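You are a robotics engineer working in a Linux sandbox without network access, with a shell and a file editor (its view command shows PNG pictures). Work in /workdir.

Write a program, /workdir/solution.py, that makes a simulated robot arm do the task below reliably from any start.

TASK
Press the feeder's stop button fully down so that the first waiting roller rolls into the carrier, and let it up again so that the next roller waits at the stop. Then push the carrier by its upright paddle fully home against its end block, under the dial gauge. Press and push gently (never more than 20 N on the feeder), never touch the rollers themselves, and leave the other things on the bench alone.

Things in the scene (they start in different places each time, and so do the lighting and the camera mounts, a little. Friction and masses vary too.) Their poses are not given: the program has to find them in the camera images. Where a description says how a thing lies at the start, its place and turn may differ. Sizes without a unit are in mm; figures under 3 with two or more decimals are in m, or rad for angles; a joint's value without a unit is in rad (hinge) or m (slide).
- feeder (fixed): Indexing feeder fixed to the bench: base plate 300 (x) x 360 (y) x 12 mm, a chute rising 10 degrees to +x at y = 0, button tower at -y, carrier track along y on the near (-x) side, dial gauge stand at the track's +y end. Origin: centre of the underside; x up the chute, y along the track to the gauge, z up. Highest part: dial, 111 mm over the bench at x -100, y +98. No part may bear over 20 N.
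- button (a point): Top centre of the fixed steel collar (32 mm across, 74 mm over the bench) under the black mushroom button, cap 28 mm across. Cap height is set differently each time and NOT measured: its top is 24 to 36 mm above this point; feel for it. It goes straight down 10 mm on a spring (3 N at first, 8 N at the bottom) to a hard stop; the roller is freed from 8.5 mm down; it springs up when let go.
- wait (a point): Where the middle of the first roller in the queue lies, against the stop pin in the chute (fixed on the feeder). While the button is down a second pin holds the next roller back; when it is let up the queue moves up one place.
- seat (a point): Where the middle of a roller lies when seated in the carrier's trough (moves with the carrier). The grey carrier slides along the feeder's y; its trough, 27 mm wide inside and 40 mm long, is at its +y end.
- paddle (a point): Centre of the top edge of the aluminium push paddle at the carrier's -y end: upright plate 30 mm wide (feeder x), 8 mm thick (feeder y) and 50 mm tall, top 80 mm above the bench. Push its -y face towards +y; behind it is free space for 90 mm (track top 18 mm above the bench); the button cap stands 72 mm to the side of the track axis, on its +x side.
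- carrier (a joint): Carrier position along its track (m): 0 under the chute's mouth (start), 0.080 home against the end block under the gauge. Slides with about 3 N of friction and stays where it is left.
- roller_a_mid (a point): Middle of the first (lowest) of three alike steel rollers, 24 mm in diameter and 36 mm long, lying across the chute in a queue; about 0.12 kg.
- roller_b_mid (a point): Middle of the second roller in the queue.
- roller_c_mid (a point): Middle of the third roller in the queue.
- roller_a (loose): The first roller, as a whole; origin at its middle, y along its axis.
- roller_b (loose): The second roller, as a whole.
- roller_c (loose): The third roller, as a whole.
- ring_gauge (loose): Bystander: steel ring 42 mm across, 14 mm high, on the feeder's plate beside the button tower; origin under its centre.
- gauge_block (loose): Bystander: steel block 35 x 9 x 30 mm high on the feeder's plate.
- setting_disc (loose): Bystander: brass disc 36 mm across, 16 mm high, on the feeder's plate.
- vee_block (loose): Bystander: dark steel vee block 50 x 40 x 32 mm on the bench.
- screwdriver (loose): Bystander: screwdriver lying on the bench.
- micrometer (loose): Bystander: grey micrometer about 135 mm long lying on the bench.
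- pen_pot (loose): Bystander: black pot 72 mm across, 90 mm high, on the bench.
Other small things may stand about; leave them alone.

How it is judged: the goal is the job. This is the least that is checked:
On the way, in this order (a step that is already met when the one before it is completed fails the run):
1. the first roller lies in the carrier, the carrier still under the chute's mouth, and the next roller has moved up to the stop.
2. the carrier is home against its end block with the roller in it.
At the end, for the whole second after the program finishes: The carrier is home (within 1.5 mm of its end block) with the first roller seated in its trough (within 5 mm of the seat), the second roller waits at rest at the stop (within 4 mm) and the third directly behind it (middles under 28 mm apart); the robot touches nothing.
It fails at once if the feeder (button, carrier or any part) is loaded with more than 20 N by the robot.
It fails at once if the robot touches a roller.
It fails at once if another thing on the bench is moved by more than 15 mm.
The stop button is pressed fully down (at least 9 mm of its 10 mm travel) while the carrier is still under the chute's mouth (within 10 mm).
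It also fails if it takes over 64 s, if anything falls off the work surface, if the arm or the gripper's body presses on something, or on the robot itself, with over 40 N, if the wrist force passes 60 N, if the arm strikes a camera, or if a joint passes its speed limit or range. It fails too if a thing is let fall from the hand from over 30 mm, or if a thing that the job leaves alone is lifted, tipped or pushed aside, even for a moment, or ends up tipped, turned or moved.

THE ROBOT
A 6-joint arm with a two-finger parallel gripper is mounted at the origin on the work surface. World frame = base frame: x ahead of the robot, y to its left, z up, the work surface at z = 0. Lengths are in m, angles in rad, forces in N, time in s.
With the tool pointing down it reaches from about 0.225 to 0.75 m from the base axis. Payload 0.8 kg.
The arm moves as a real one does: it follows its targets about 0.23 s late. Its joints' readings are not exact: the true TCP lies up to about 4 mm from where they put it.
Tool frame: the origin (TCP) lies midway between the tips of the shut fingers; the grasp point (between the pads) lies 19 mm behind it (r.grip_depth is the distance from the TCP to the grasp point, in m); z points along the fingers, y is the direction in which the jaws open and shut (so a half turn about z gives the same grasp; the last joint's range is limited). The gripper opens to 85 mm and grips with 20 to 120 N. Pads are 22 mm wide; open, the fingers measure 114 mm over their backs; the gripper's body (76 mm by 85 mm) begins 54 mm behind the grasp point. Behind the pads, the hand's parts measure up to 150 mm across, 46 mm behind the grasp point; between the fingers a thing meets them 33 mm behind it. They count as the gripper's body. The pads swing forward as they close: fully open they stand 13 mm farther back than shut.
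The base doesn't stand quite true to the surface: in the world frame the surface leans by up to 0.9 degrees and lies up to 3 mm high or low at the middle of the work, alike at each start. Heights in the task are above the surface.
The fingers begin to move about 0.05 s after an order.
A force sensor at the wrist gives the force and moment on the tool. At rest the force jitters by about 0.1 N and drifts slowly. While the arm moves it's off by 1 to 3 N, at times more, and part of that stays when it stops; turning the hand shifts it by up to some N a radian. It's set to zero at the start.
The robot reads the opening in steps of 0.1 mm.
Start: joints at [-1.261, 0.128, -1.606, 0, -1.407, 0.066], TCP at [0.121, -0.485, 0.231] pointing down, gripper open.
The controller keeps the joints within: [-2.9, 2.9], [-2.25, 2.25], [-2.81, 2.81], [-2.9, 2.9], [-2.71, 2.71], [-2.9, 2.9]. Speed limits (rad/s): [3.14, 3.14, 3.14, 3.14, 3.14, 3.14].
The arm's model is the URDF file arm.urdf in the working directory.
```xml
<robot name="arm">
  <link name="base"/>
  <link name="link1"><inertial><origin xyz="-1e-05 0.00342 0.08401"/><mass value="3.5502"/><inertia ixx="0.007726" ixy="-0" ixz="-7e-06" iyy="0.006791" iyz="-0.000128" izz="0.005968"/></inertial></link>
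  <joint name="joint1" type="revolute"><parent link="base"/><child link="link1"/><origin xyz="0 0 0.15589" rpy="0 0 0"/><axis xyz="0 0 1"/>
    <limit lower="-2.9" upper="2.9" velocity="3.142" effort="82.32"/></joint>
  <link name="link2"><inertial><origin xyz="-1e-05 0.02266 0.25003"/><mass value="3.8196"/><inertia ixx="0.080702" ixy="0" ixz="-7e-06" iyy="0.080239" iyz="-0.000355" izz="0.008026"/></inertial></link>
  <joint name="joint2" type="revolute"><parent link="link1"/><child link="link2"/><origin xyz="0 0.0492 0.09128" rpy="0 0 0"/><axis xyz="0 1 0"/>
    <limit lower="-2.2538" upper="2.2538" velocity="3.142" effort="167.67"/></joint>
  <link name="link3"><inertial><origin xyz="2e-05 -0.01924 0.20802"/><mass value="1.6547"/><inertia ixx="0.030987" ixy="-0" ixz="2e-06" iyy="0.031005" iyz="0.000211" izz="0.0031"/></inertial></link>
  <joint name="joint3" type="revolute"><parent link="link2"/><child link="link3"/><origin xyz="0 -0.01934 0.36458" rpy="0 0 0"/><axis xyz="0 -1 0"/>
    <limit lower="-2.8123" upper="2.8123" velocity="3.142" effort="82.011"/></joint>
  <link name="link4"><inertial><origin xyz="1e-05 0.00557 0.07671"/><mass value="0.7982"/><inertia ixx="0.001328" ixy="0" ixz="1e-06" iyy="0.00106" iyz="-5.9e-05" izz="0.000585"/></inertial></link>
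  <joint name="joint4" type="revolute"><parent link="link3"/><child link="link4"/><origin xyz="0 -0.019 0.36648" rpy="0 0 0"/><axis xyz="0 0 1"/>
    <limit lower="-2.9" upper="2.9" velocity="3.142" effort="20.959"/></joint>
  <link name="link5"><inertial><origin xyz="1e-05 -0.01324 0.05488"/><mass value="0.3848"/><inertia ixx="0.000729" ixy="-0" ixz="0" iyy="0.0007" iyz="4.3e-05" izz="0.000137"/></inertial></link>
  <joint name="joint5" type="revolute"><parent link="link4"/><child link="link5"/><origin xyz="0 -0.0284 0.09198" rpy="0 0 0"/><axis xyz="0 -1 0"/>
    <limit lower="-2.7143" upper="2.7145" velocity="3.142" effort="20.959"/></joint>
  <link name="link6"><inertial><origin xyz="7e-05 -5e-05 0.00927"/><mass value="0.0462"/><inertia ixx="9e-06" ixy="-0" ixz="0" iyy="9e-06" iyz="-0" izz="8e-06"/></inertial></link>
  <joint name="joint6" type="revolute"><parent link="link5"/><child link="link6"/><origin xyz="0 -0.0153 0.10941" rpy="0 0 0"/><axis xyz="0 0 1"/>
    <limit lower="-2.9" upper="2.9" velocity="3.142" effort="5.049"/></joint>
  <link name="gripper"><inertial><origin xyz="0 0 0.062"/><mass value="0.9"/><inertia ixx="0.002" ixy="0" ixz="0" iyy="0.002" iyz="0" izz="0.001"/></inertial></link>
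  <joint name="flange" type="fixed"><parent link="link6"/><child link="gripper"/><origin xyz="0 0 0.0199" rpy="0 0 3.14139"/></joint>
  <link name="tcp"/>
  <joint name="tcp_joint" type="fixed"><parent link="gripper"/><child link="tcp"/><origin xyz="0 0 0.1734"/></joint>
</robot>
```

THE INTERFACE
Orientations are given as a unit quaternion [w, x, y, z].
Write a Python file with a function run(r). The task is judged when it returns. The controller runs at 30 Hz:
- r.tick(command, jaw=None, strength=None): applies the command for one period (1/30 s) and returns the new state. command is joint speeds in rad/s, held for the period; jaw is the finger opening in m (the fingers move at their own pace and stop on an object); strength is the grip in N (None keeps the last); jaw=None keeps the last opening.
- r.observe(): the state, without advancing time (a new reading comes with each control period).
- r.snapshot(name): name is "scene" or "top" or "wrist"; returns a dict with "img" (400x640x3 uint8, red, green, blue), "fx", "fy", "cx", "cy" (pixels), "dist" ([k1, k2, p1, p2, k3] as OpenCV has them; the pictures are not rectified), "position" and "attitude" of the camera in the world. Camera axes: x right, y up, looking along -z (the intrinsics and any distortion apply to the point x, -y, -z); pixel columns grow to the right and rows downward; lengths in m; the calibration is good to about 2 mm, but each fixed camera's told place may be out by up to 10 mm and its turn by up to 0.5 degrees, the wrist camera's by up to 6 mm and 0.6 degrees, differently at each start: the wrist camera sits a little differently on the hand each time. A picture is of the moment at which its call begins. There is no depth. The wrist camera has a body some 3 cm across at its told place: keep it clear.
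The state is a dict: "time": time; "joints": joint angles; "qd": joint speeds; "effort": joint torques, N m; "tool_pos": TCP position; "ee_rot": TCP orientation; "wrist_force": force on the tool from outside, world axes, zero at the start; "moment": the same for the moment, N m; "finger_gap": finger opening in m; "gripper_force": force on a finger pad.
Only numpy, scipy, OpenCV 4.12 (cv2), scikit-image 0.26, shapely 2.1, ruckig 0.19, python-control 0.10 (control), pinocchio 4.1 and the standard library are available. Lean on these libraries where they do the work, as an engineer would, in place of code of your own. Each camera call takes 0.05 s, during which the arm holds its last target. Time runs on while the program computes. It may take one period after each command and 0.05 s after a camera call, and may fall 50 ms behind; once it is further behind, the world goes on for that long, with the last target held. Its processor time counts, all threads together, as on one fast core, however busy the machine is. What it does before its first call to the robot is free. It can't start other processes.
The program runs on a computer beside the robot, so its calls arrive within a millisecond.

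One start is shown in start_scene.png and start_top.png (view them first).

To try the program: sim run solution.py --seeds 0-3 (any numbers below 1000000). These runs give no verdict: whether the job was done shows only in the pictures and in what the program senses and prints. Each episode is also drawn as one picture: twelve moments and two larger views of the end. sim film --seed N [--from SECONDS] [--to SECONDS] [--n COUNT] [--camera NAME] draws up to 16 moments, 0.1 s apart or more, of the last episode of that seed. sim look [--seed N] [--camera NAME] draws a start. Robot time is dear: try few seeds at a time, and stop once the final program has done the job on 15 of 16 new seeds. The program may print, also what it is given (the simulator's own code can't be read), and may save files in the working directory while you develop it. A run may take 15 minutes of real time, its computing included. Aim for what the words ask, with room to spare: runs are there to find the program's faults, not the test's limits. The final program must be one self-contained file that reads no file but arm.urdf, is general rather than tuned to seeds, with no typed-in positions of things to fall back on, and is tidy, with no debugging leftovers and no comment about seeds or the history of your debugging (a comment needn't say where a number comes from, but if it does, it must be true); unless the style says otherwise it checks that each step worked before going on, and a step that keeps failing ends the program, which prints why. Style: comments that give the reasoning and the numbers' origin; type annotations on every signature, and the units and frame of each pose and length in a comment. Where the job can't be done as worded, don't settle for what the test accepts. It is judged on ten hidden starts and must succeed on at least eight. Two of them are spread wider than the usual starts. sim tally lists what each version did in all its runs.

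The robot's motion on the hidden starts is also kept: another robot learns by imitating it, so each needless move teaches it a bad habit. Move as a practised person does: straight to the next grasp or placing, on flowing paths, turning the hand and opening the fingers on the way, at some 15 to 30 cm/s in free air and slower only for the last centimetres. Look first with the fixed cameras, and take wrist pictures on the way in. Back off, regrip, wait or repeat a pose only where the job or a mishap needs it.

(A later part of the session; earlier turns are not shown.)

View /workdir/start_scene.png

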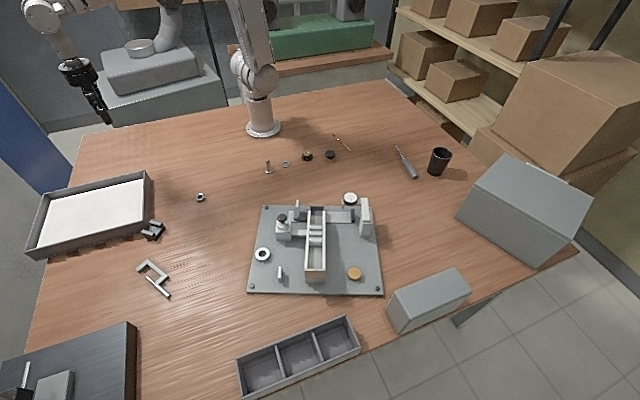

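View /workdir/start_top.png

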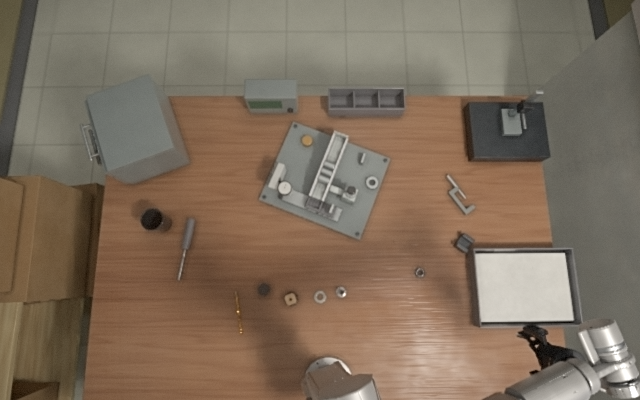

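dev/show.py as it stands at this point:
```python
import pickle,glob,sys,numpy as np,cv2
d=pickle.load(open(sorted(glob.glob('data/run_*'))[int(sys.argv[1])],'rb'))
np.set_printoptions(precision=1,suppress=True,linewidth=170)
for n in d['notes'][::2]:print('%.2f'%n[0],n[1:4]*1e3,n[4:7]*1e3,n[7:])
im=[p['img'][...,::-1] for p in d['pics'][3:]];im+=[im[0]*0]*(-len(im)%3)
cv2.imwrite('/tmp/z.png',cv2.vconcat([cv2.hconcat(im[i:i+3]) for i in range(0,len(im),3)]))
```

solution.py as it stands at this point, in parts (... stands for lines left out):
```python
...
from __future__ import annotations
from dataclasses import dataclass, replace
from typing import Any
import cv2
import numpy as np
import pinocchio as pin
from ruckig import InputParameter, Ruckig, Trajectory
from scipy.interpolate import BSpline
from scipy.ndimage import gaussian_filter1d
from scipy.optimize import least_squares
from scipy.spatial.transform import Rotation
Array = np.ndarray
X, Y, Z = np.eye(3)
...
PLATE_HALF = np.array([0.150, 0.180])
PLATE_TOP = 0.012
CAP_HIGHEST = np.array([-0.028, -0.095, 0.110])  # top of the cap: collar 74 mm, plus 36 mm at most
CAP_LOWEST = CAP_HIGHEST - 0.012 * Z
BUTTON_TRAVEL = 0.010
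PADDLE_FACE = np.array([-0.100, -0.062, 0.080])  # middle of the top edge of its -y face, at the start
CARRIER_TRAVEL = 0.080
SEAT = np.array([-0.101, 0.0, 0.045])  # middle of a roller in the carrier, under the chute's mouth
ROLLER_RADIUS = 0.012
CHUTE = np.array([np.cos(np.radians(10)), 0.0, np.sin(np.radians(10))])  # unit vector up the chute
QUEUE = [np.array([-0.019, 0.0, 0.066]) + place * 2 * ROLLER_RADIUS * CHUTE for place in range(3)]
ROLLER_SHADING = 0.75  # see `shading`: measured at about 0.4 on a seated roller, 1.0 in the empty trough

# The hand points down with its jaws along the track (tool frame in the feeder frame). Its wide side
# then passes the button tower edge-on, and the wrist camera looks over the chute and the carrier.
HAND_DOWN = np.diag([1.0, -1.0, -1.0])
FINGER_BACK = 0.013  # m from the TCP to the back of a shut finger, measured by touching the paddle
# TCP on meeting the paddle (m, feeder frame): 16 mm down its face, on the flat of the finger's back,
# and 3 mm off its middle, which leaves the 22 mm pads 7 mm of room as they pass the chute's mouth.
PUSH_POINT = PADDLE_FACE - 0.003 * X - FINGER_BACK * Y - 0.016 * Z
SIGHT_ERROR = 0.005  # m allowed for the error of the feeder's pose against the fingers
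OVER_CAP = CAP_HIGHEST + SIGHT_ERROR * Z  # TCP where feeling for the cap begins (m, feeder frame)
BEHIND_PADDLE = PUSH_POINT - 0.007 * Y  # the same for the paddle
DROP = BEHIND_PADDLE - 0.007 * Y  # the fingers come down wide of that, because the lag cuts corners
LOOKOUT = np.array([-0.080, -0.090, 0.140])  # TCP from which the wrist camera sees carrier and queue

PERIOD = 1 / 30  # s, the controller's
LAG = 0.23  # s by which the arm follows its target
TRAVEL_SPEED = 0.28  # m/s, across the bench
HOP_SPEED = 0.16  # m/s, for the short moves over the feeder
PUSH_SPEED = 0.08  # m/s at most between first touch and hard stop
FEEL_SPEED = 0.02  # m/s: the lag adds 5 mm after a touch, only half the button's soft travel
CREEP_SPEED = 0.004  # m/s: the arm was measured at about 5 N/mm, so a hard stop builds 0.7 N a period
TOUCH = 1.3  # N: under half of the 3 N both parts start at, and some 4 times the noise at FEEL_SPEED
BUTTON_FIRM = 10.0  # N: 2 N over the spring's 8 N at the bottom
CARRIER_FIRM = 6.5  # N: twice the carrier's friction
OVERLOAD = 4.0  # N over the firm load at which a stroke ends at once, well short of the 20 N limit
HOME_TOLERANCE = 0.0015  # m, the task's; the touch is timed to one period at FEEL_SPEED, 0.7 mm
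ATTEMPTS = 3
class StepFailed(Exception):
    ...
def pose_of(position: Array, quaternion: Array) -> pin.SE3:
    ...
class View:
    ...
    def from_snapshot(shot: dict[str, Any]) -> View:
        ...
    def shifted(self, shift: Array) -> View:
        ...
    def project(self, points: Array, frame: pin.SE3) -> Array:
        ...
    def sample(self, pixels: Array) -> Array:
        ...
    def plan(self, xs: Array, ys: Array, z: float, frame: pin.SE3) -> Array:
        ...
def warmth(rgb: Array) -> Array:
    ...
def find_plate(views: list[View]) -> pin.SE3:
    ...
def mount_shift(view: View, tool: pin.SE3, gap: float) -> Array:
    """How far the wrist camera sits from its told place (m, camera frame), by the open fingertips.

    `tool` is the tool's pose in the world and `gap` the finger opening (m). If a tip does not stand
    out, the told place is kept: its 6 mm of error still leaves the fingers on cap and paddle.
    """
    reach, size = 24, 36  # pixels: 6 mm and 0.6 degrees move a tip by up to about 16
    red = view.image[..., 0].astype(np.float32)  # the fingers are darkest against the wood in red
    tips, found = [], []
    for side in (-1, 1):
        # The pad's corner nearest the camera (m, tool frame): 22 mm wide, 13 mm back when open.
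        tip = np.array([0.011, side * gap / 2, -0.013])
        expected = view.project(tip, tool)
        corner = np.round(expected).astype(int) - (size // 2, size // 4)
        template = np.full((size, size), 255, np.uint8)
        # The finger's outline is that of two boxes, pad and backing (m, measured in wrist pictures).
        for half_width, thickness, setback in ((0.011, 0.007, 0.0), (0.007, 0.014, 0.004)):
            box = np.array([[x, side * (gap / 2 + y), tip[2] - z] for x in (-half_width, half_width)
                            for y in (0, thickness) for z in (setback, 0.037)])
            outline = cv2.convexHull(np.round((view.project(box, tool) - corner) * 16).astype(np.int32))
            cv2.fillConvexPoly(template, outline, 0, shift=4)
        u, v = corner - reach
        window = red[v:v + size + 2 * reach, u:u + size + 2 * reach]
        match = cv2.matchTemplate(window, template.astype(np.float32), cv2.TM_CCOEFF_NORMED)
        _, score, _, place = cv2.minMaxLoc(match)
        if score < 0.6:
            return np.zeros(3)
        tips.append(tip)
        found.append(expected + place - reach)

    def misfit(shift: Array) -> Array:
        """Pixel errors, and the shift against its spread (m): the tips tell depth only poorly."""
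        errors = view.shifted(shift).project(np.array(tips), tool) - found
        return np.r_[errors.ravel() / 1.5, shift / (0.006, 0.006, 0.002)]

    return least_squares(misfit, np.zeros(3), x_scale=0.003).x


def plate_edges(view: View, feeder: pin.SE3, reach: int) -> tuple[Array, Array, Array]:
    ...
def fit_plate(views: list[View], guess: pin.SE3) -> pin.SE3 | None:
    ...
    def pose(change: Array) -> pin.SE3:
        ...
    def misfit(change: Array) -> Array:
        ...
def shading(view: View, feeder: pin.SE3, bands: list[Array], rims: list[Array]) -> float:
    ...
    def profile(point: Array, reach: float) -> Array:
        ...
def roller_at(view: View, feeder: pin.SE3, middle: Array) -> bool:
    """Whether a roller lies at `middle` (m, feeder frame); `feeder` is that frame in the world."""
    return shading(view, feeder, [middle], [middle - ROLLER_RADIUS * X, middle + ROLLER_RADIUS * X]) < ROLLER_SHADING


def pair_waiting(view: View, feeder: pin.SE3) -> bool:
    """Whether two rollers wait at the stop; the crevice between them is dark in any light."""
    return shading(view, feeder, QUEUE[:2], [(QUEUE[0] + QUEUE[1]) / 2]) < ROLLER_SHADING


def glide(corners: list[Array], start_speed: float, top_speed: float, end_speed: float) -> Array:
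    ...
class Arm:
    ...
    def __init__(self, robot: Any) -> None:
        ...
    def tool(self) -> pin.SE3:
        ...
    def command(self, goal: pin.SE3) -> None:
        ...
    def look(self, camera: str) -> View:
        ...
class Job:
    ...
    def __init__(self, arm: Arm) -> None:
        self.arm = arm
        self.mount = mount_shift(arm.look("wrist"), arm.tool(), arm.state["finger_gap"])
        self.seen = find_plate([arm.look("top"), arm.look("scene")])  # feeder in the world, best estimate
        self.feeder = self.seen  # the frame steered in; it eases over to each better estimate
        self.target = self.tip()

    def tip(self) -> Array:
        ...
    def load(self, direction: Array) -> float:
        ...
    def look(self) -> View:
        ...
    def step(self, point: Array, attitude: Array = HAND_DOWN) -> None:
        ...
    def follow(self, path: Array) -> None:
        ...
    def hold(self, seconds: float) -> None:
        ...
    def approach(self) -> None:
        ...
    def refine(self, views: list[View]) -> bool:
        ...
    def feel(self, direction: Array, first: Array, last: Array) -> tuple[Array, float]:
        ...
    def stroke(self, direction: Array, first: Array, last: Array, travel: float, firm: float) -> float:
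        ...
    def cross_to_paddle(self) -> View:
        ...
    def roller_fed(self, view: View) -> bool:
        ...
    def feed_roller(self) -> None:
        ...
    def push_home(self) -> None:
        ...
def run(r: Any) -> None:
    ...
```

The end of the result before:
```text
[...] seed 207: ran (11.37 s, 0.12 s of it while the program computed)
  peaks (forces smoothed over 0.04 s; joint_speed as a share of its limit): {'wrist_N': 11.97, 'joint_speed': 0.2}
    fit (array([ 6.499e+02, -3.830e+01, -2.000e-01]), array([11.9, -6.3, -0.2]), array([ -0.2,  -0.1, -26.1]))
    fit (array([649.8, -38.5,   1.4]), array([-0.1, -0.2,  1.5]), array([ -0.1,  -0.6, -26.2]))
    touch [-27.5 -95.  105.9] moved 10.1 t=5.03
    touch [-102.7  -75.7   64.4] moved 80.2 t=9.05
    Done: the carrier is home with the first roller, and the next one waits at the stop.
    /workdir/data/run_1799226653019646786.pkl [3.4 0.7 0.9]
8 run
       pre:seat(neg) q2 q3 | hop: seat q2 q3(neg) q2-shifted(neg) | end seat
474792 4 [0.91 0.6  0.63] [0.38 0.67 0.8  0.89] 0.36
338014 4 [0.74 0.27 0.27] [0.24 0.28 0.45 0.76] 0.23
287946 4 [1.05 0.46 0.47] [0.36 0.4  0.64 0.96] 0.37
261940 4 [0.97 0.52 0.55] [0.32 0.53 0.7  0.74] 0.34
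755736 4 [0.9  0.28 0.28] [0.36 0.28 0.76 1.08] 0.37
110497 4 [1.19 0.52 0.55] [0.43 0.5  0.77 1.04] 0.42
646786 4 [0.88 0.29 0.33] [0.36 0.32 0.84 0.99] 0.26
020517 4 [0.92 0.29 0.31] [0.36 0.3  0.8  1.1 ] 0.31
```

```bash
cd /workdir; python - <<'E'
s=open('solution.py').read()
def rep(a,b):
    global s
    assert s.count(a)==1,a
    s=s.replace(a,b)
rep("ROLLER_SHADING = 0.75  # see `shading`: measured at about 0.4 on a seated roller, 1.0 in the empty trough\n","")
rep("""    return shading(view, feeder, [middle], [middle - ROLLER_RADIUS * X, middle + ROLLER_RADIUS * X]) < ROLLER_SHADING
""","""    rims = [middle - ROLLER_RADIUS * X, middle + ROLLER_RADIUS * X]
    return shading(view, feeder, [middle], rims) < 0.72  # measured: 0.2 to 0.55 seated, about 1 when empty
""")
rep('''the crevice between them is dark in any light."""
    return shading(view, feeder, QUEUE[:2], [(QUEUE[0] + QUEUE[1]) / 2]) < ROLLER_SHADING
''','''the crevice between them shows better than their rims.

    `feeder` is the feeder frame in the world.
    """
    crevice = (QUEUE[0] + QUEUE[1]) / 2
    return shading(view, feeder, QUEUE[:2], [crevice]) < 0.85  # measured: 0.25 to 0.7; bare floor is even
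''')
rep("OVER_CAP = CAP_HIGHEST + SIGHT_ERROR * Z  # TCP where feeling for the cap begins (m, feeder frame)","# TCP where feeling for the cap begins (m, feeder frame); height is what sight tells least well.\nOVER_CAP = CAP_HIGHEST + 1.5 * SIGHT_ERROR * Z")
rep("BEHIND_PADDLE = PUSH_POINT - 0.007 * Y  # the same for the paddle","BEHIND_PADDLE = PUSH_POINT - 0.007 * Y  # TCP where feeling for the paddle begins")
a='''        self.mount = mount_shift(arm.look("wrist"), arm.tool(), arm.state["finger_gap"])\n'''
rep(a,"")
rep("        self.target = self.tip()\n",a[:-1]+"  # m, camera frame\n        self.target = self.tip()\n")
open('solution.py','w').write(s)
E
sed -n 1,75p solution.py; sed -n '/^class Job/,$p' solution.py; awk 'length>120' solution.py
```

```text
"""Feed one roller into the carrier, then push the carrier home under the dial gauge.

The fixed cameras find the feeder's plate, and wrist pictures taken on the way in refine its pose.
The shut fingers then press the button with their tips and push the paddle with their backs, in one
hand attitude. Both strokes are felt to their hard stop, and the rollers are checked by sight.

Units are m, rad, s and N unless a comment says otherwise. Frames:
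  world   the robot's base frame;
  feeder  origin under the centre of the base plate, x up the chute, y along the track, z up;
  tool    origin at the TCP, z along the fingers, y the way the jaws open;
  camera  as in OpenCV: x right, y down, z ahead.
"""
from __future__ import annotations

from dataclasses import dataclass, replace
from typing import Any

import cv2
import numpy as np
import pinocchio as pin
from ruckig import InputParameter, Ruckig, Trajectory
from scipy.interpolate import BSpline
from scipy.ndimage import gaussian_filter1d
from scipy.optimize import least_squares
from scipy.spatial.transform import Rotation

Array = np.ndarray
X, Y, Z = np.eye(3)

# The feeder's build (m, feeder frame). Sizes and travels are from the task's description, as are
# the cap's and paddle's heights; the other coordinates were measured in wrist pictures.
PLATE_HALF = np.array([0.150, 0.180])
PLATE_TOP = 0.012
CAP_HIGHEST = np.array([-0.028, -0.095, 0.110])  # top of the cap: collar 74 mm, plus 36 mm at most
CAP_LOWEST = CAP_HIGHEST - 0.012 * Z
BUTTON_TRAVEL = 0.010
PADDLE_FACE = np.array([-0.100, -0.062, 0.080])  # middle of the top edge of its -y face, at the start
CARRIER_TRAVEL = 0.080
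SEAT = np.array([-0.101, 0.0, 0.045])  # middle of a roller in the carrier, under the chute's mouth
ROLLER_RADIUS = 0.012
CHUTE = np.array([np.cos(np.radians(10)), 0.0, np.sin(np.radians(10))])  # unit vector up the chute
QUEUE = [np.array([-0.019, 0.0, 0.066]) + place * 2 * ROLLER_RADIUS * CHUTE for place in range(3)]

# The hand points down with its jaws along the track (tool frame in the feeder frame). Its wide side
# then passes the button tower edge-on, and the wrist camera looks over the chute and the carrier.
HAND_DOWN = np.diag([1.0, -1.0, -1.0])
FINGER_BACK = 0.013  # m from the TCP to the back of a shut finger, measured by touching the paddle
# TCP on meeting the paddle (m, feeder frame): 16 mm down its face, on the flat of the finger's back,
# and 3 mm off its middle, which leaves the 22 mm pads 7 mm of room as they pass the chute's mouth.
PUSH_POINT = PADDLE_FACE - 0.003 * X - FINGER_BACK * Y - 0.016 * Z
SIGHT_ERROR = 0.005  # m allowed for the error of the feeder's pose against the fingers
# TCP where feeling for the cap begins (m, feeder frame); height is what sight tells least well.
OVER_CAP = CAP_HIGHEST + 1.5 * SIGHT_ERROR * Z
BEHIND_PADDLE = PUSH_POINT - 0.007 * Y  # TCP where feeling for the paddle begins
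DROP = BEHIND_PADDLE - 0.007 * Y  # the fingers come down wide of that, because the lag cuts corners
LOOKOUT = np.array([-0.080, -0.090, 0.140])  # TCP from which the wrist camera sees carrier and queue

PERIOD = 1 / 30  # s, the controller's
LAG = 0.23  # s by which the arm follows its target
TRAVEL_SPEED = 0.28  # m/s, across the bench
HOP_SPEED = 0.16  # m/s, for the short moves over the feeder
PUSH_SPEED = 0.08  # m/s at most between first touch and hard stop
FEEL_SPEED = 0.02  # m/s: the lag adds 5 mm after a touch, only half the button's soft travel
CREEP_SPEED = 0.004  # m/s: the arm was measured at about 5 N/mm, so a hard stop builds 0.7 N a period
TOUCH = 1.3  # N: under half of the 3 N both parts start at, and some 4 times the noise at FEEL_SPEED
BUTTON_FIRM = 10.0  # N: 2 N over the spring's 8 N at the bottom
CARRIER_FIRM = 6.5  # N: twice the carrier's friction
OVERLOAD = 4.0  # N over the firm load at which a stroke ends at once, well short of the 20 N limit
HOME_TOLERANCE = 0.0015  # m, the task's; the touch is timed to one period at FEEL_SPEED, 0.7 mm
ATTEMPTS = 3


class StepFailed(Exception):
    """A step of the job did not work; the message says why."""

class Job:
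    """The steps of the job. All points are TCP positions in m in the feeder frame."""

    def __init__(self, arm: Arm) -> None:
        self.arm = arm
        self.seen = find_plate([arm.look("top"), arm.look("scene")])  # feeder in the world, best estimate
        self.feeder = self.seen  # the frame steered in; it eases over to each better estimate
        self.mount = mount_shift(arm.look("wrist"), arm.tool(), arm.state["finger_gap"])  # m, camera frame
        self.target = self.tip()

    def tip(self) -> Array:
        """Where the TCP is measured to be."""
        return self.feeder.actInv(self.arm.tool().translation)

    def load(self, direction: Array) -> float:
        """The force (N, with the sensor's offset) that resists a move along a feeder-frame axis."""
        return -float(self.feeder.rotation @ direction @ self.arm.state["wrist_force"])

    def look(self) -> View:
        """A wrist picture, corrected for how the camera sits on the hand."""
        return self.arm.look("wrist").shifted(self.mount)

    def step(self, point: Array, attitude: Array = HAND_DOWN) -> None:
        """Set the target (point and tool attitude in the feeder frame) for one period."""
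        self.feeder = pin.SE3.Interpolate(self.feeder, self.seen, 0.2)
        self.arm.command(self.feeder * pin.SE3(attitude, point))
        self.target = point

    def follow(self, path: Array) -> None:
        """Pass through the points of a path, one each period."""
        for point in path:
            self.step(point)

    def hold(self, seconds: float) -> None:
        """Keep the target where it is."""
        self.follow(np.tile(self.target, (round(seconds / PERIOD), 1)))

    def approach(self) -> None:
        """Sweep to just over the cap, turning the hand and refining the feeder's pose on the way."""
        start = self.feeder.actInv(self.arm.tool())
        # Staying high until over the button clears everything on the bench and shows more of the plate.
        high = OVER_CAP + 0.10 * Z
        path = glide([start.translation, (start.translation + high) / 2, high, OVER_CAP],
                     0.0, TRAVEL_SPEED, FEEL_SPEED)
        turn = pin.log3(start.rotation.T @ HAND_DOWN)
        # m still to go at each picture: the first leaves time to steer, the second sees three sides.
        distances = [0.17, 0.07]
        views, fitted = [], False
        for index, point in enumerate(path):
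            share = min(1.0, (index + 1) / (0.8 * len(path)))
            self.step(point, start.rotation @ pin.exp3(turn * share ** 2 * (3 - 2 * share)))
            if distances and np.linalg.norm(self.tip() - OVER_CAP) < distances[0]:
                distances.pop(0)
                views.append(self.look())
                fitted |= self.refine(views)
        for _ in range(ATTEMPTS):
            # Rollers where the pose says they are show that it is the feeder, the right way round.
            if fitted and pair_waiting(views[-1], self.seen):
                return
            self.hold(2 * LAG)
            views = [self.look()]
            fitted = self.refine(views)
            self.hold(2 * LAG)
        raise StepFailed("the wrist camera does not show the plate's outline and the rollers in the chute")

    def refine(self, views: list[View]) -> bool:
        """Improve the feeder's pose from wrist pictures; whether they showed enough for that."""
        pose = fit_plate(views, self.seen)
        if pose is not None:
            self.seen = pose
        return pose is not None

    def feel(self, direction: Array, first: Array, last: Array) -> tuple[Array, float]:
        """Advance along an axis to a touch that is expected between the points `first` and `last`.

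        Returns where it came, and the force reading (N) in free air. The sensor's offset changes by
        several N over a long move, so that reading is taken from the periods just before. If no
        touch is felt, `first` is returned, with which the rest of the stroke is slow but safe.
        """
        loads, tips = [], []
        while (last - self.tip()) @ direction > 0:
            self.step(self.target + FEEL_SPEED * PERIOD * direction)
            loads.append(self.load(direction))
            tips.append(self.tip())
            if (first - tips[-1]) @ direction > 0:
                del loads[:-8]
            elif len(loads) > 4 and min(loads[-2:]) - np.median(loads[:-2]) > TOUCH:
                return tips[-2], float(np.median(loads[:-2]))
        return first, float(np.median(loads[:8] or [self.load(direction)]))

    def stroke(self, direction: Array, first: Array, last: Array, travel: float, firm: float) -> float:
        """Touch a part (see `feel`) and drive it `travel` (m) to its stop, loaded with `firm` (N).

        Returns how far (m) it went before it stopped, or NaN if it met no stop.
        """
        touch, free = self.feel(direction, first, last)
        # Go briskly to 0.5 mm short of the stop. The arm gives under load, which adds to that margin.
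        brisk = (touch - self.target) @ direction + travel - 0.0005
        path = []
        if brisk > 0.002:
            # Over a few mm there is no room to speed up and slow down again.
            top_speed = PUSH_SPEED if brisk > 0.02 else FEEL_SPEED
            path = list(glide([self.target, self.target + brisk * direction], FEEL_SPEED, top_speed, CREEP_SPEED))
        depths = []
        while (self.tip() - last) @ direction < travel + SIGHT_ERROR:
            self.step(path.pop(0) if path else self.target + CREEP_SPEED * PERIOD * direction)
            depths.append(float((self.tip() - touch) @ direction))
            load = self.load(direction) - free
            stalled = len(depths) > 3 and depths[-1] - depths[-4] < CREEP_SPEED * PERIOD
            if load > firm + OVERLOAD:
                # Stopped early: drop the target's lead, which the arm would turn into force.
                self.step(self.target - (self.target - self.tip()) @ direction * direction)
                return depths[-1]
            if load > firm and stalled and not path:
                # Take back what the lag has yet to deliver, so that the load stays near `firm`.
                self.step(self.target - 0.7 * CREEP_SPEED * LAG * direction)
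                return depths[-1]
        return float("nan")

    def cross_to_paddle(self) -> View:
        """Let the button up and arc over to behind the paddle; returns a picture taken on the way."""
        here = self.target
        # Rise straight until the cap has come up and been left, or the finger would drag on it.
        top = here + (BUTTON_TRAVEL + 0.025) * Z
        path = glide([here, here + 0.022 * Z, top, np.r_[DROP[:2], top[2]], DROP + 0.012 * Z, DROP, BEHIND_PADDLE],
                     0.0, HOP_SPEED, FEEL_SPEED)
        # 0.3 s before the end the queue has had time to move up, and the camera still sees all of it.
        late = round(0.3 / PERIOD)
        self.follow(path[:-late])
        view = self.look()
        self.follow(path[-late:])
        return view

    def roller_fed(self, view: View) -> bool:
        """Whether a roller is in the carrier and the other two are at the stop."""
        return roller_at(view, self.seen, SEAT) and pair_waiting(view, self.seen)

    def feed_roller(self) -> None:
        """Press the button and let it up; ends behind the paddle with one roller in the carrier."""
        for attempt in range(ATTEMPTS):
            if attempt:
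                high = OVER_CAP + 0.02 * Z
                self.follow(glide([self.target, high, OVER_CAP], 0.0, HOP_SPEED, FEEL_SPEED))
            depth = self.stroke(-Z, OVER_CAP, CAP_LOWEST - SIGHT_ERROR * Z, BUTTON_TRAVEL, BUTTON_FIRM)
            # From rest on 10 degrees, a roller clears the stop pin (its own 24 mm) in 0.2 s.
            self.hold(0.2)
            if self.roller_fed(self.cross_to_paddle()):
                return
            # Give a slow roller time, and look again from higher up, with the whole queue in view.
            above = np.r_[DROP[:2], LOOKOUT[2]]
            self.follow(glide([self.target, above, LOOKOUT], 0.0, HOP_SPEED, 0.0))
            self.hold(0.6)
            view = self.look()
            if self.roller_fed(view):
                self.follow(glide([LOOKOUT, above, DROP + 0.012 * Z, DROP, BEHIND_PADDLE], 0.0, HOP_SPEED, FEEL_SPEED))
                return
            # Another press is safe only if nothing has left the queue: it would free a second roller.
            if roller_at(view, self.seen, SEAT) or not roller_at(view, self.seen, QUEUE[2]):
                raise StepFailed("the rollers are neither as they started nor one in the carrier and two at the stop")
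        raise StepFailed(f"{ATTEMPTS} presses freed no roller; the last went {depth * 1000:.1f} mm down")

    def push_home(self) -> None:
        """Push the carrier to its end block, withdraw, and see that the roller is still aboard."""
        expected, left = PUSH_POINT, CARRIER_TRAVEL
        for attempt in range(ATTEMPTS):
            if attempt:  # it stuck on the way: unload it and push again
                expected = self.tip()
                self.follow(glide([self.target, self.target - 0.012 * Y], 0.0, HOP_SPEED, 0.0))
                self.hold(2 * LAG)
            left -= self.stroke(Y, expected - SIGHT_ERROR * Y, expected + SIGHT_ERROR * Y, left, CARRIER_FIRM)
            if np.isnan(left) or left < HOME_TOLERANCE:
                break
        back = self.target - 0.015 * Y
        self.follow(glide([self.target, back, back + 0.04 * Z], 0.0, HOP_SPEED, 0.0))
        self.hold(LAG)
        if np.isnan(left):
            raise StepFailed("the push met no end block")
        if left >= HOME_TOLERANCE:
            raise StepFailed(f"the carrier sticks {left * 1000:.1f} mm short of home")
        # The gauge's stem hides part of the seated roller's +y half, so look 6 mm to the other side.
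        if not roller_at(self.look(), self.seen, SEAT + (CARRIER_TRAVEL - 0.006) * Y):
            raise StepFailed("the carrier is home, but no roller is seen in it")


def run(r: Any) -> None:
    """Do the job with the robot `r`, and print how it ended."""
    try:
        job = Job(Arm(r))
        job.approach()
        job.feed_roller()
        job.push_home()
    except StepFailed as failure:
        print(f"Stopped: {failure}.")
    else:
        print("Done: the carrier is home with the first roller, and the next one waits at the stop.")
```

```bash
cd /workdir; python - <<'E'
s=open('solution.py').read()
def rep(a,b):
    global s
    assert s.count(a)==1,a
    s=s.replace(a,b)
a=s.index('    def stroke(');b=s.index('    def cross_to_paddle')
s=s[:a]+'''    def run_up(self, direction: Array, stop: Array) -> list[Array]:
        """The brisk part of a stroke: a path along an axis that slows to a creep just short of `stop`."""
        # The arm gives under load, which adds to this margin of 0.5 mm.
        length = (stop - self.target) @ direction - 0.0005
        if length < 0.002:
            return []
        # Over a few mm there is no room to speed up and slow down again.
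        top_speed = PUSH_SPEED if length > 0.02 else FEEL_SPEED
        return list(glide([self.target, self.target + length * direction], FEEL_SPEED, top_speed, CREEP_SPEED))

    def drive(self, direction: Array, path: list[Array], limit: Array, firm: float) -> bool:
        """Follow `path`, then creep on until the tip stalls with the force reading over `firm` (N).

        Returns whether such a stop was met before the point `limit`.
        """
        depths = []
        while (limit - self.tip()) @ direction > 0:
            creeping = len(depths) >= len(path)
            self.step(self.target + CREEP_SPEED * PERIOD * direction if creeping else path[len(depths)])
            depths.append(self.tip() @ direction)
            stalled = len(depths) > 3 and depths[-1] - depths[-4] < CREEP_SPEED * PERIOD  # a third of the creep
            if self.load(direction) > firm + OVERLOAD:
                # Stopped early: drop the target's lead, which the arm would turn into force.
                self.step(self.target - (self.target @ direction - depths[-1]) * direction)
                return True
            if creeping and stalled and self.load(direction) > firm:
                # Take back most of what the lag has yet to deliver, so that the load stays near `firm`.
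                self.step(self.target - 0.7 * CREEP_SPEED * LAG * direction)
                return True
        return False

'''+s[b:]
rep("""            depth = self.stroke(-Z, OVER_CAP, CAP_LOWEST - SIGHT_ERROR * Z, BUTTON_TRAVEL, BUTTON_FIRM)
""","""            touch, free = self.feel(-Z, OVER_CAP, CAP_LOWEST - SIGHT_ERROR * Z)
            limit = CAP_LOWEST - (BUTTON_TRAVEL + SIGHT_ERROR) * Z  # still 9 mm over the collar
            bottomed = self.drive(-Z, self.run_up(-Z, touch - BUTTON_TRAVEL * Z), limit, free + BUTTON_FIRM)
""")
rep('''        raise StepFailed(f"{ATTEMPTS} presses freed no roller; the last went {depth * 1000:.1f} mm down")''',
'''        raise StepFailed(f"{ATTEMPTS} presses freed no roller; the last met {'a' if bottomed else 'no'} hard stop")''')
a=s.index('        expected, left = PUSH_POINT');b=s.index('        back = self.target - 0.015')
s=s[:a]+'''        touch, free = self.feel(Y, PUSH_POINT - SIGHT_ERROR * Y, PUSH_POINT + SIGHT_ERROR * Y)
        home = touch + CARRIER_TRAVEL * Y
        limit = PUSH_POINT + (CARRIER_TRAVEL + 2 * SIGHT_ERROR) * Y
        path = self.run_up(Y, home)
        for _ in range(ATTEMPTS):
            stopped = self.drive(Y, path, limit, free + CARRIER_FIRM)
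            left = (home - self.tip()) @ Y
            if not stopped or left < HOME_TOLERANCE:
                break
            # It stuck on the way: unload it, and from here only creep, as a stuck carrier is rigid.
            self.follow(glide([self.target, self.target - 0.003 * Y], 0.0, FEEL_SPEED, 0.0))
            self.hold(2 * LAG)
            path = []
'''+s[b:]
rep("if np.isnan(left):","if not stopped:")
rep("and the camera still sees all of it.","and the camera still sees both its rollers.")
rep("move a tip by up to about 16","move a tip by up to about 20")
open('solution.py','w').write(s)
r=open('dev/rec.py').read()
a=r.index('_stroke=');b=r.index('_fit=')
r=r[:a]+'''_drive=Job.drive
def _k(self,*a):
    o=_drive(self,*a); print('stop',o,(self.tip()*1e3).round(1),'t=%.2f'%self.arm.state['time']); return o
Job.drive=_k
'''+r[b:]
open('dev/rec.py','w').write(r)
E
awk 'length>120' solution.py
cat > dev/fault.py <<'E'

# injected faults: first press short; paddle touch reported 2 mm late, so the end block looks like a jam
_n=dict(z=0)
_d2=Job.drive
def _k2(self,d,*a):
    if d[2] and not _n['z']:
        _n['z']=1; self.hold(.4); return False
    return _d2(self,d,*a)
Job.drive=_k2
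_f2=Job.feel
def _f3(self,d,*a):
    t,f=_f2(self,d,*a); return t+(.002*Y if d[1] else 0),f
Job.feel=_f3
E
cat solution.py dev/rec.py dev/fault.py > dev/_run.py; sim run dev/_run.py --seeds 105
```

```text
seed 105: ran (20.84 s, 0.11 s of it while the program computed)
  peaks (forces smoothed over 0.04 s; joint_speed as a share of its limit): {'wrist_N': 12.21, 'joint_speed': 0.19}
  printed:
    fit (array([636.4, -13.4,  -1.1]), array([ -1.6, -11.4,  -1.1]), array([-0.2, -0.1,  6.5]))
    fit (array([636.4, -13.5,  -0.9]), array([-0. , -0.2,  0.2]), array([-0.2, -0.8,  6.5]))
    touch [-27.6 -95.2 107. ] touch [-27.5 -95.2 107.1] stop True [-27.2 -95.6  96.9] t=10.53
    touch [-102.5  -74.5   64.3] stop True [-102.3    5.9   64.6] t=14.31
    stop True [-102.7    5.8   64.4] t=16.11
    stop True [-102.5    5.8   64.4] t=17.81
    Stopped: the carrier sticks 1.7 mm short of home.
    /workdir/data/run_1799226740762196494.pkl [-5.1 -2.8  0.5]
seed 105 drawn, picture: /workdir/pics/film_29_105.png
1 run
```

```bash
cd /workdir; md5sum solution.py; sim run solution.py --seeds 300-315 > /tmp/final.txt; grep -v -e drawn -e printed: /tmp/final.txt | sed 's/(forces.*limit)//' | paste - - - | cut -c1-190; python - <<'E'
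import cv2,re
fs=re.findall(r'picture: (\S+)',open('/tmp/final.txt').read());print(len(fs))
im=[]
for f in fs:
    a=cv2.imread(f)[675:1075,:600].copy();cv2.putText(a,f[-7:-4],(520,30),0,1,(0,255,255),2);im.append(cv2.resize(a,(480,320)))
im+=[im[0]*0]*(-len(im)%4)
cv2.imwrite('/tmp/z.png',cv2.vconcat([cv2.hconcat(im[i:i+4]) for i in range(0,len(im),4)]))
E
```

View /tmp/z.png

```text
8af2f774dadfc1da4a24401310e7c446  solution.py
seed 300: ran (11.87 s, 0.12 s of it while the program computed)	  peaks : {'wrist_N': 11.99, 'joint_speed': 0.23}	    Done: the carrier is home with the first roller, and the next one waits
seed 301: ran (11.58 s, 0.13 s of it while the program computed)	  peaks : {'wrist_N': 12.1, 'joint_speed': 0.19}	    Done: the carrier is home with the first roller, and the next one waits 
seed 302: ran (11.22 s, 0.11 s of it while the program computed)	  peaks : {'wrist_N': 13.35, 'joint_speed': 0.22}	    Done: the carrier is home with the first roller, and the next one waits
seed 303: ran (11.01 s, 0.12 s of it while the program computed)	  peaks : {'wrist_N': 12.83, 'joint_speed': 0.2}	    Done: the carrier is home with the first roller, and the next one waits 
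seed 304: ran (11.63 s, 0.12 s of it while the program computed)	  peaks : {'wrist_N': 11.87, 'joint_speed': 0.19}	    Done: the carrier is home with the first roller, and the next one waits
seed 305: ran (11.22 s, 0.11 s of it while the program computed)	  peaks : {'wrist_N': 11.94, 'joint_speed': 0.2}	    Done: the carrier is home with the first roller, and the next one waits 
seed 306: ran (12.14 s, 0.12 s of it while the program computed)	  peaks : {'wrist_N': 11.77, 'joint_speed': 0.2}	    Done: the carrier is home with the first roller, and the next one waits 
seed 307: ran (11.6 s, 0.12 s of it while the program computed)	  peaks : {'wrist_N': 11.74, 'joint_speed': 0.2}	    Done: the carrier is home with the first roller, and the next one waits a
seed 308: ran (11.46 s, 0.11 s of it while the program computed)	  peaks : {'wrist_N': 12.37, 'joint_speed': 0.24}	    Done: the carrier is home with the first roller, and the next one waits
seed 309: ran (10.96 s, 0.11 s of it while the program computed)	  peaks : {'wrist_N': 12.06, 'joint_speed': 0.19}	    Done: the carrier is home with the first roller, and the next one waits
seed 310: ran (12.02 s, 0.13 s of it while the program computed)	  peaks : {'wrist_N': 11.84, 'joint_speed': 0.21}	    Done: the carrier is home with the first roller, and the next one waits
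seed 311: ran (11.44 s, 0.12 s of it while the program computed)	  peaks : {'wrist_N': 12.36, 'joint_speed': 0.2}	    Done: the carrier is home with the first roller, and the next one waits 
seed 312: ran (11.72 s, 0.11 s of it while the program computed)	  peaks : {'wrist_N': 12.8, 'joint_speed': 0.22}	    Done: the carrier is home with the first roller, and the next one waits 
seed 313: ran (11.96 s, 0.14 s of it while the program computed)	  peaks : {'wrist_N': 12.44, 'joint_speed': 0.2}	    Done: the carrier is home with the first roller, and the next one waits 
seed 314: ran (11.66 s, 0.14 s of it while the program computed)	  peaks : {'wrist_N': 11.85, 'joint_speed': 0.2}	    Done: the carrier is home with the first roller, and the next one waits 
seed 315: ran (11.87 s, 0.12 s of it while the program computed)	  peaks : {'wrist_N': 12.34, 'joint_speed': 0.21}	    Done: the carrier is home with the first roller, and the next one waits
16 run		
16
```

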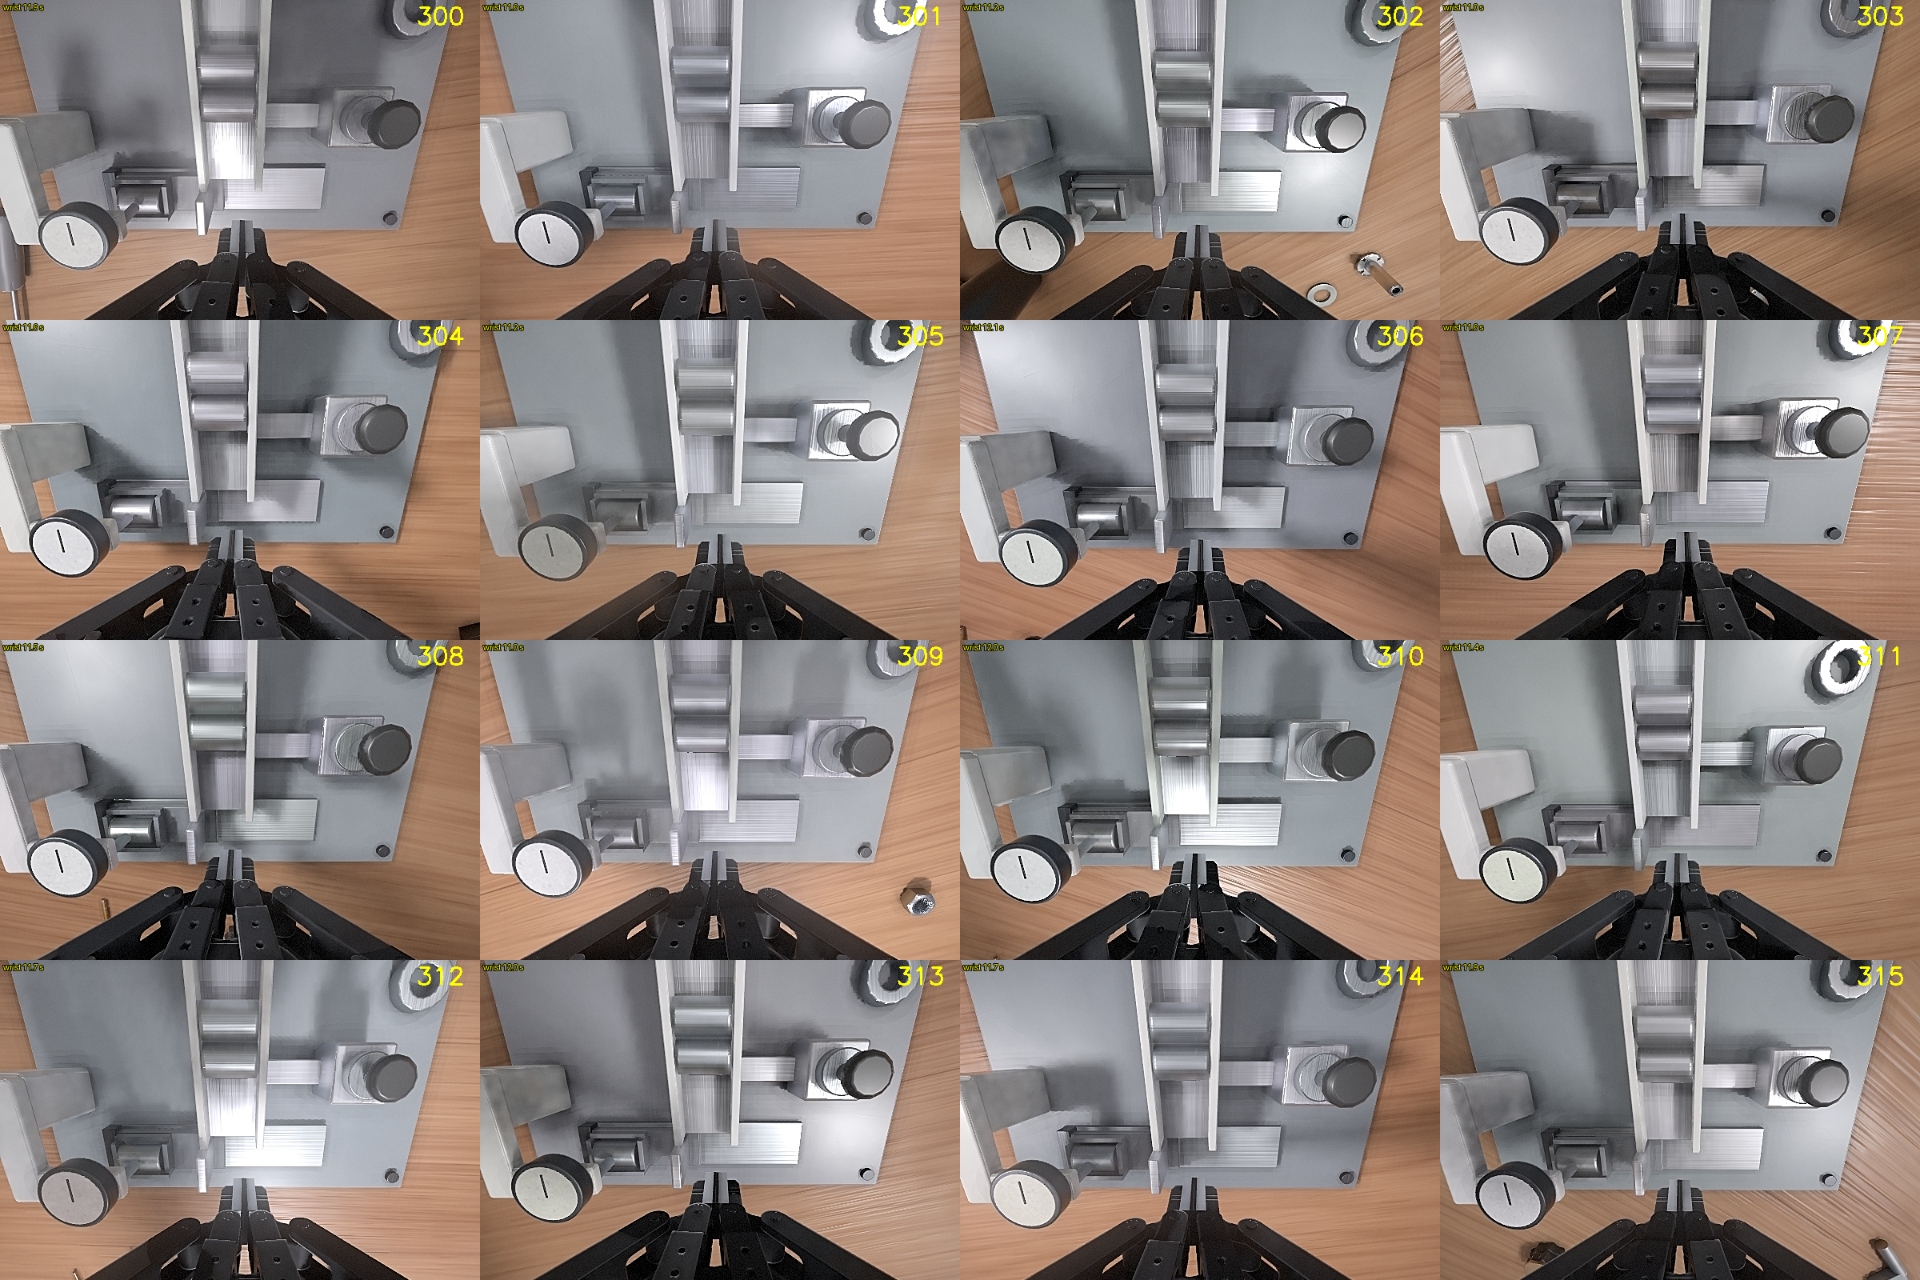

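```bash
cd /workdir; sim tally; md5sum solution.py; rm -rf __pycache__ dev/__pycache__; grep -n -i -E "seed|debug|print\(" solution.py
```

```text
version 1, dev/grab.py: 6 runs, on seeds 0-5; peak wrist force 0 N, highest fall 0 mm, largest shift of a thing to be left alone 0 mm
version 2, dev/_run.py: 1 runs, on seeds 4; peak wrist force 1 N, highest fall 0 mm, largest shift of a thing to be left alone 0 mm
version 3, dev/_run.py: 1 runs, on seeds 0; peak wrist force 14 N, highest fall 3 mm, largest shift of a thing to be left alone 0 mm
version 4, dev/_run.py: 3 runs, on seeds 1-3; peak wrist force 12 N, highest fall 4 mm, largest shift of a thing to be left alone 0 mm
version 5, dev/_run.py: 1 runs, on seeds 1; peak wrist force 12 N, highest fall 3 mm, largest shift of a thing to be left alone 0 mm
version 6, dev/_run.py: 8 runs, on seeds 100-107; peak wrist force 13 N, highest fall 4 mm, largest shift of a thing to be left alone 0 mm
version 7, dev/_run.py: 8 runs, on seeds 200-207; peak wrist force 13 N, highest fall 4 mm, largest shift of a thing to be left alone 0 mm
version 8, dev/_run.py: 1 runs, on seeds 105; peak wrist force 12 N, highest fall 3 mm, largest shift of a thing to be left alone 0 mm
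version 9, solution.py as it stands: 16 runs, on seeds 300-315; peak wrist force 13 N, highest fall 4 mm, largest shift of a thing to be left alone 0 mm
8af2f774dadfc1da4a24401310e7c446  solution.py
530:        print(f"Stopped: {failure}.")
532:        print("Done: the carrier is home with the first roller, and the next one waits at the stop.")
```

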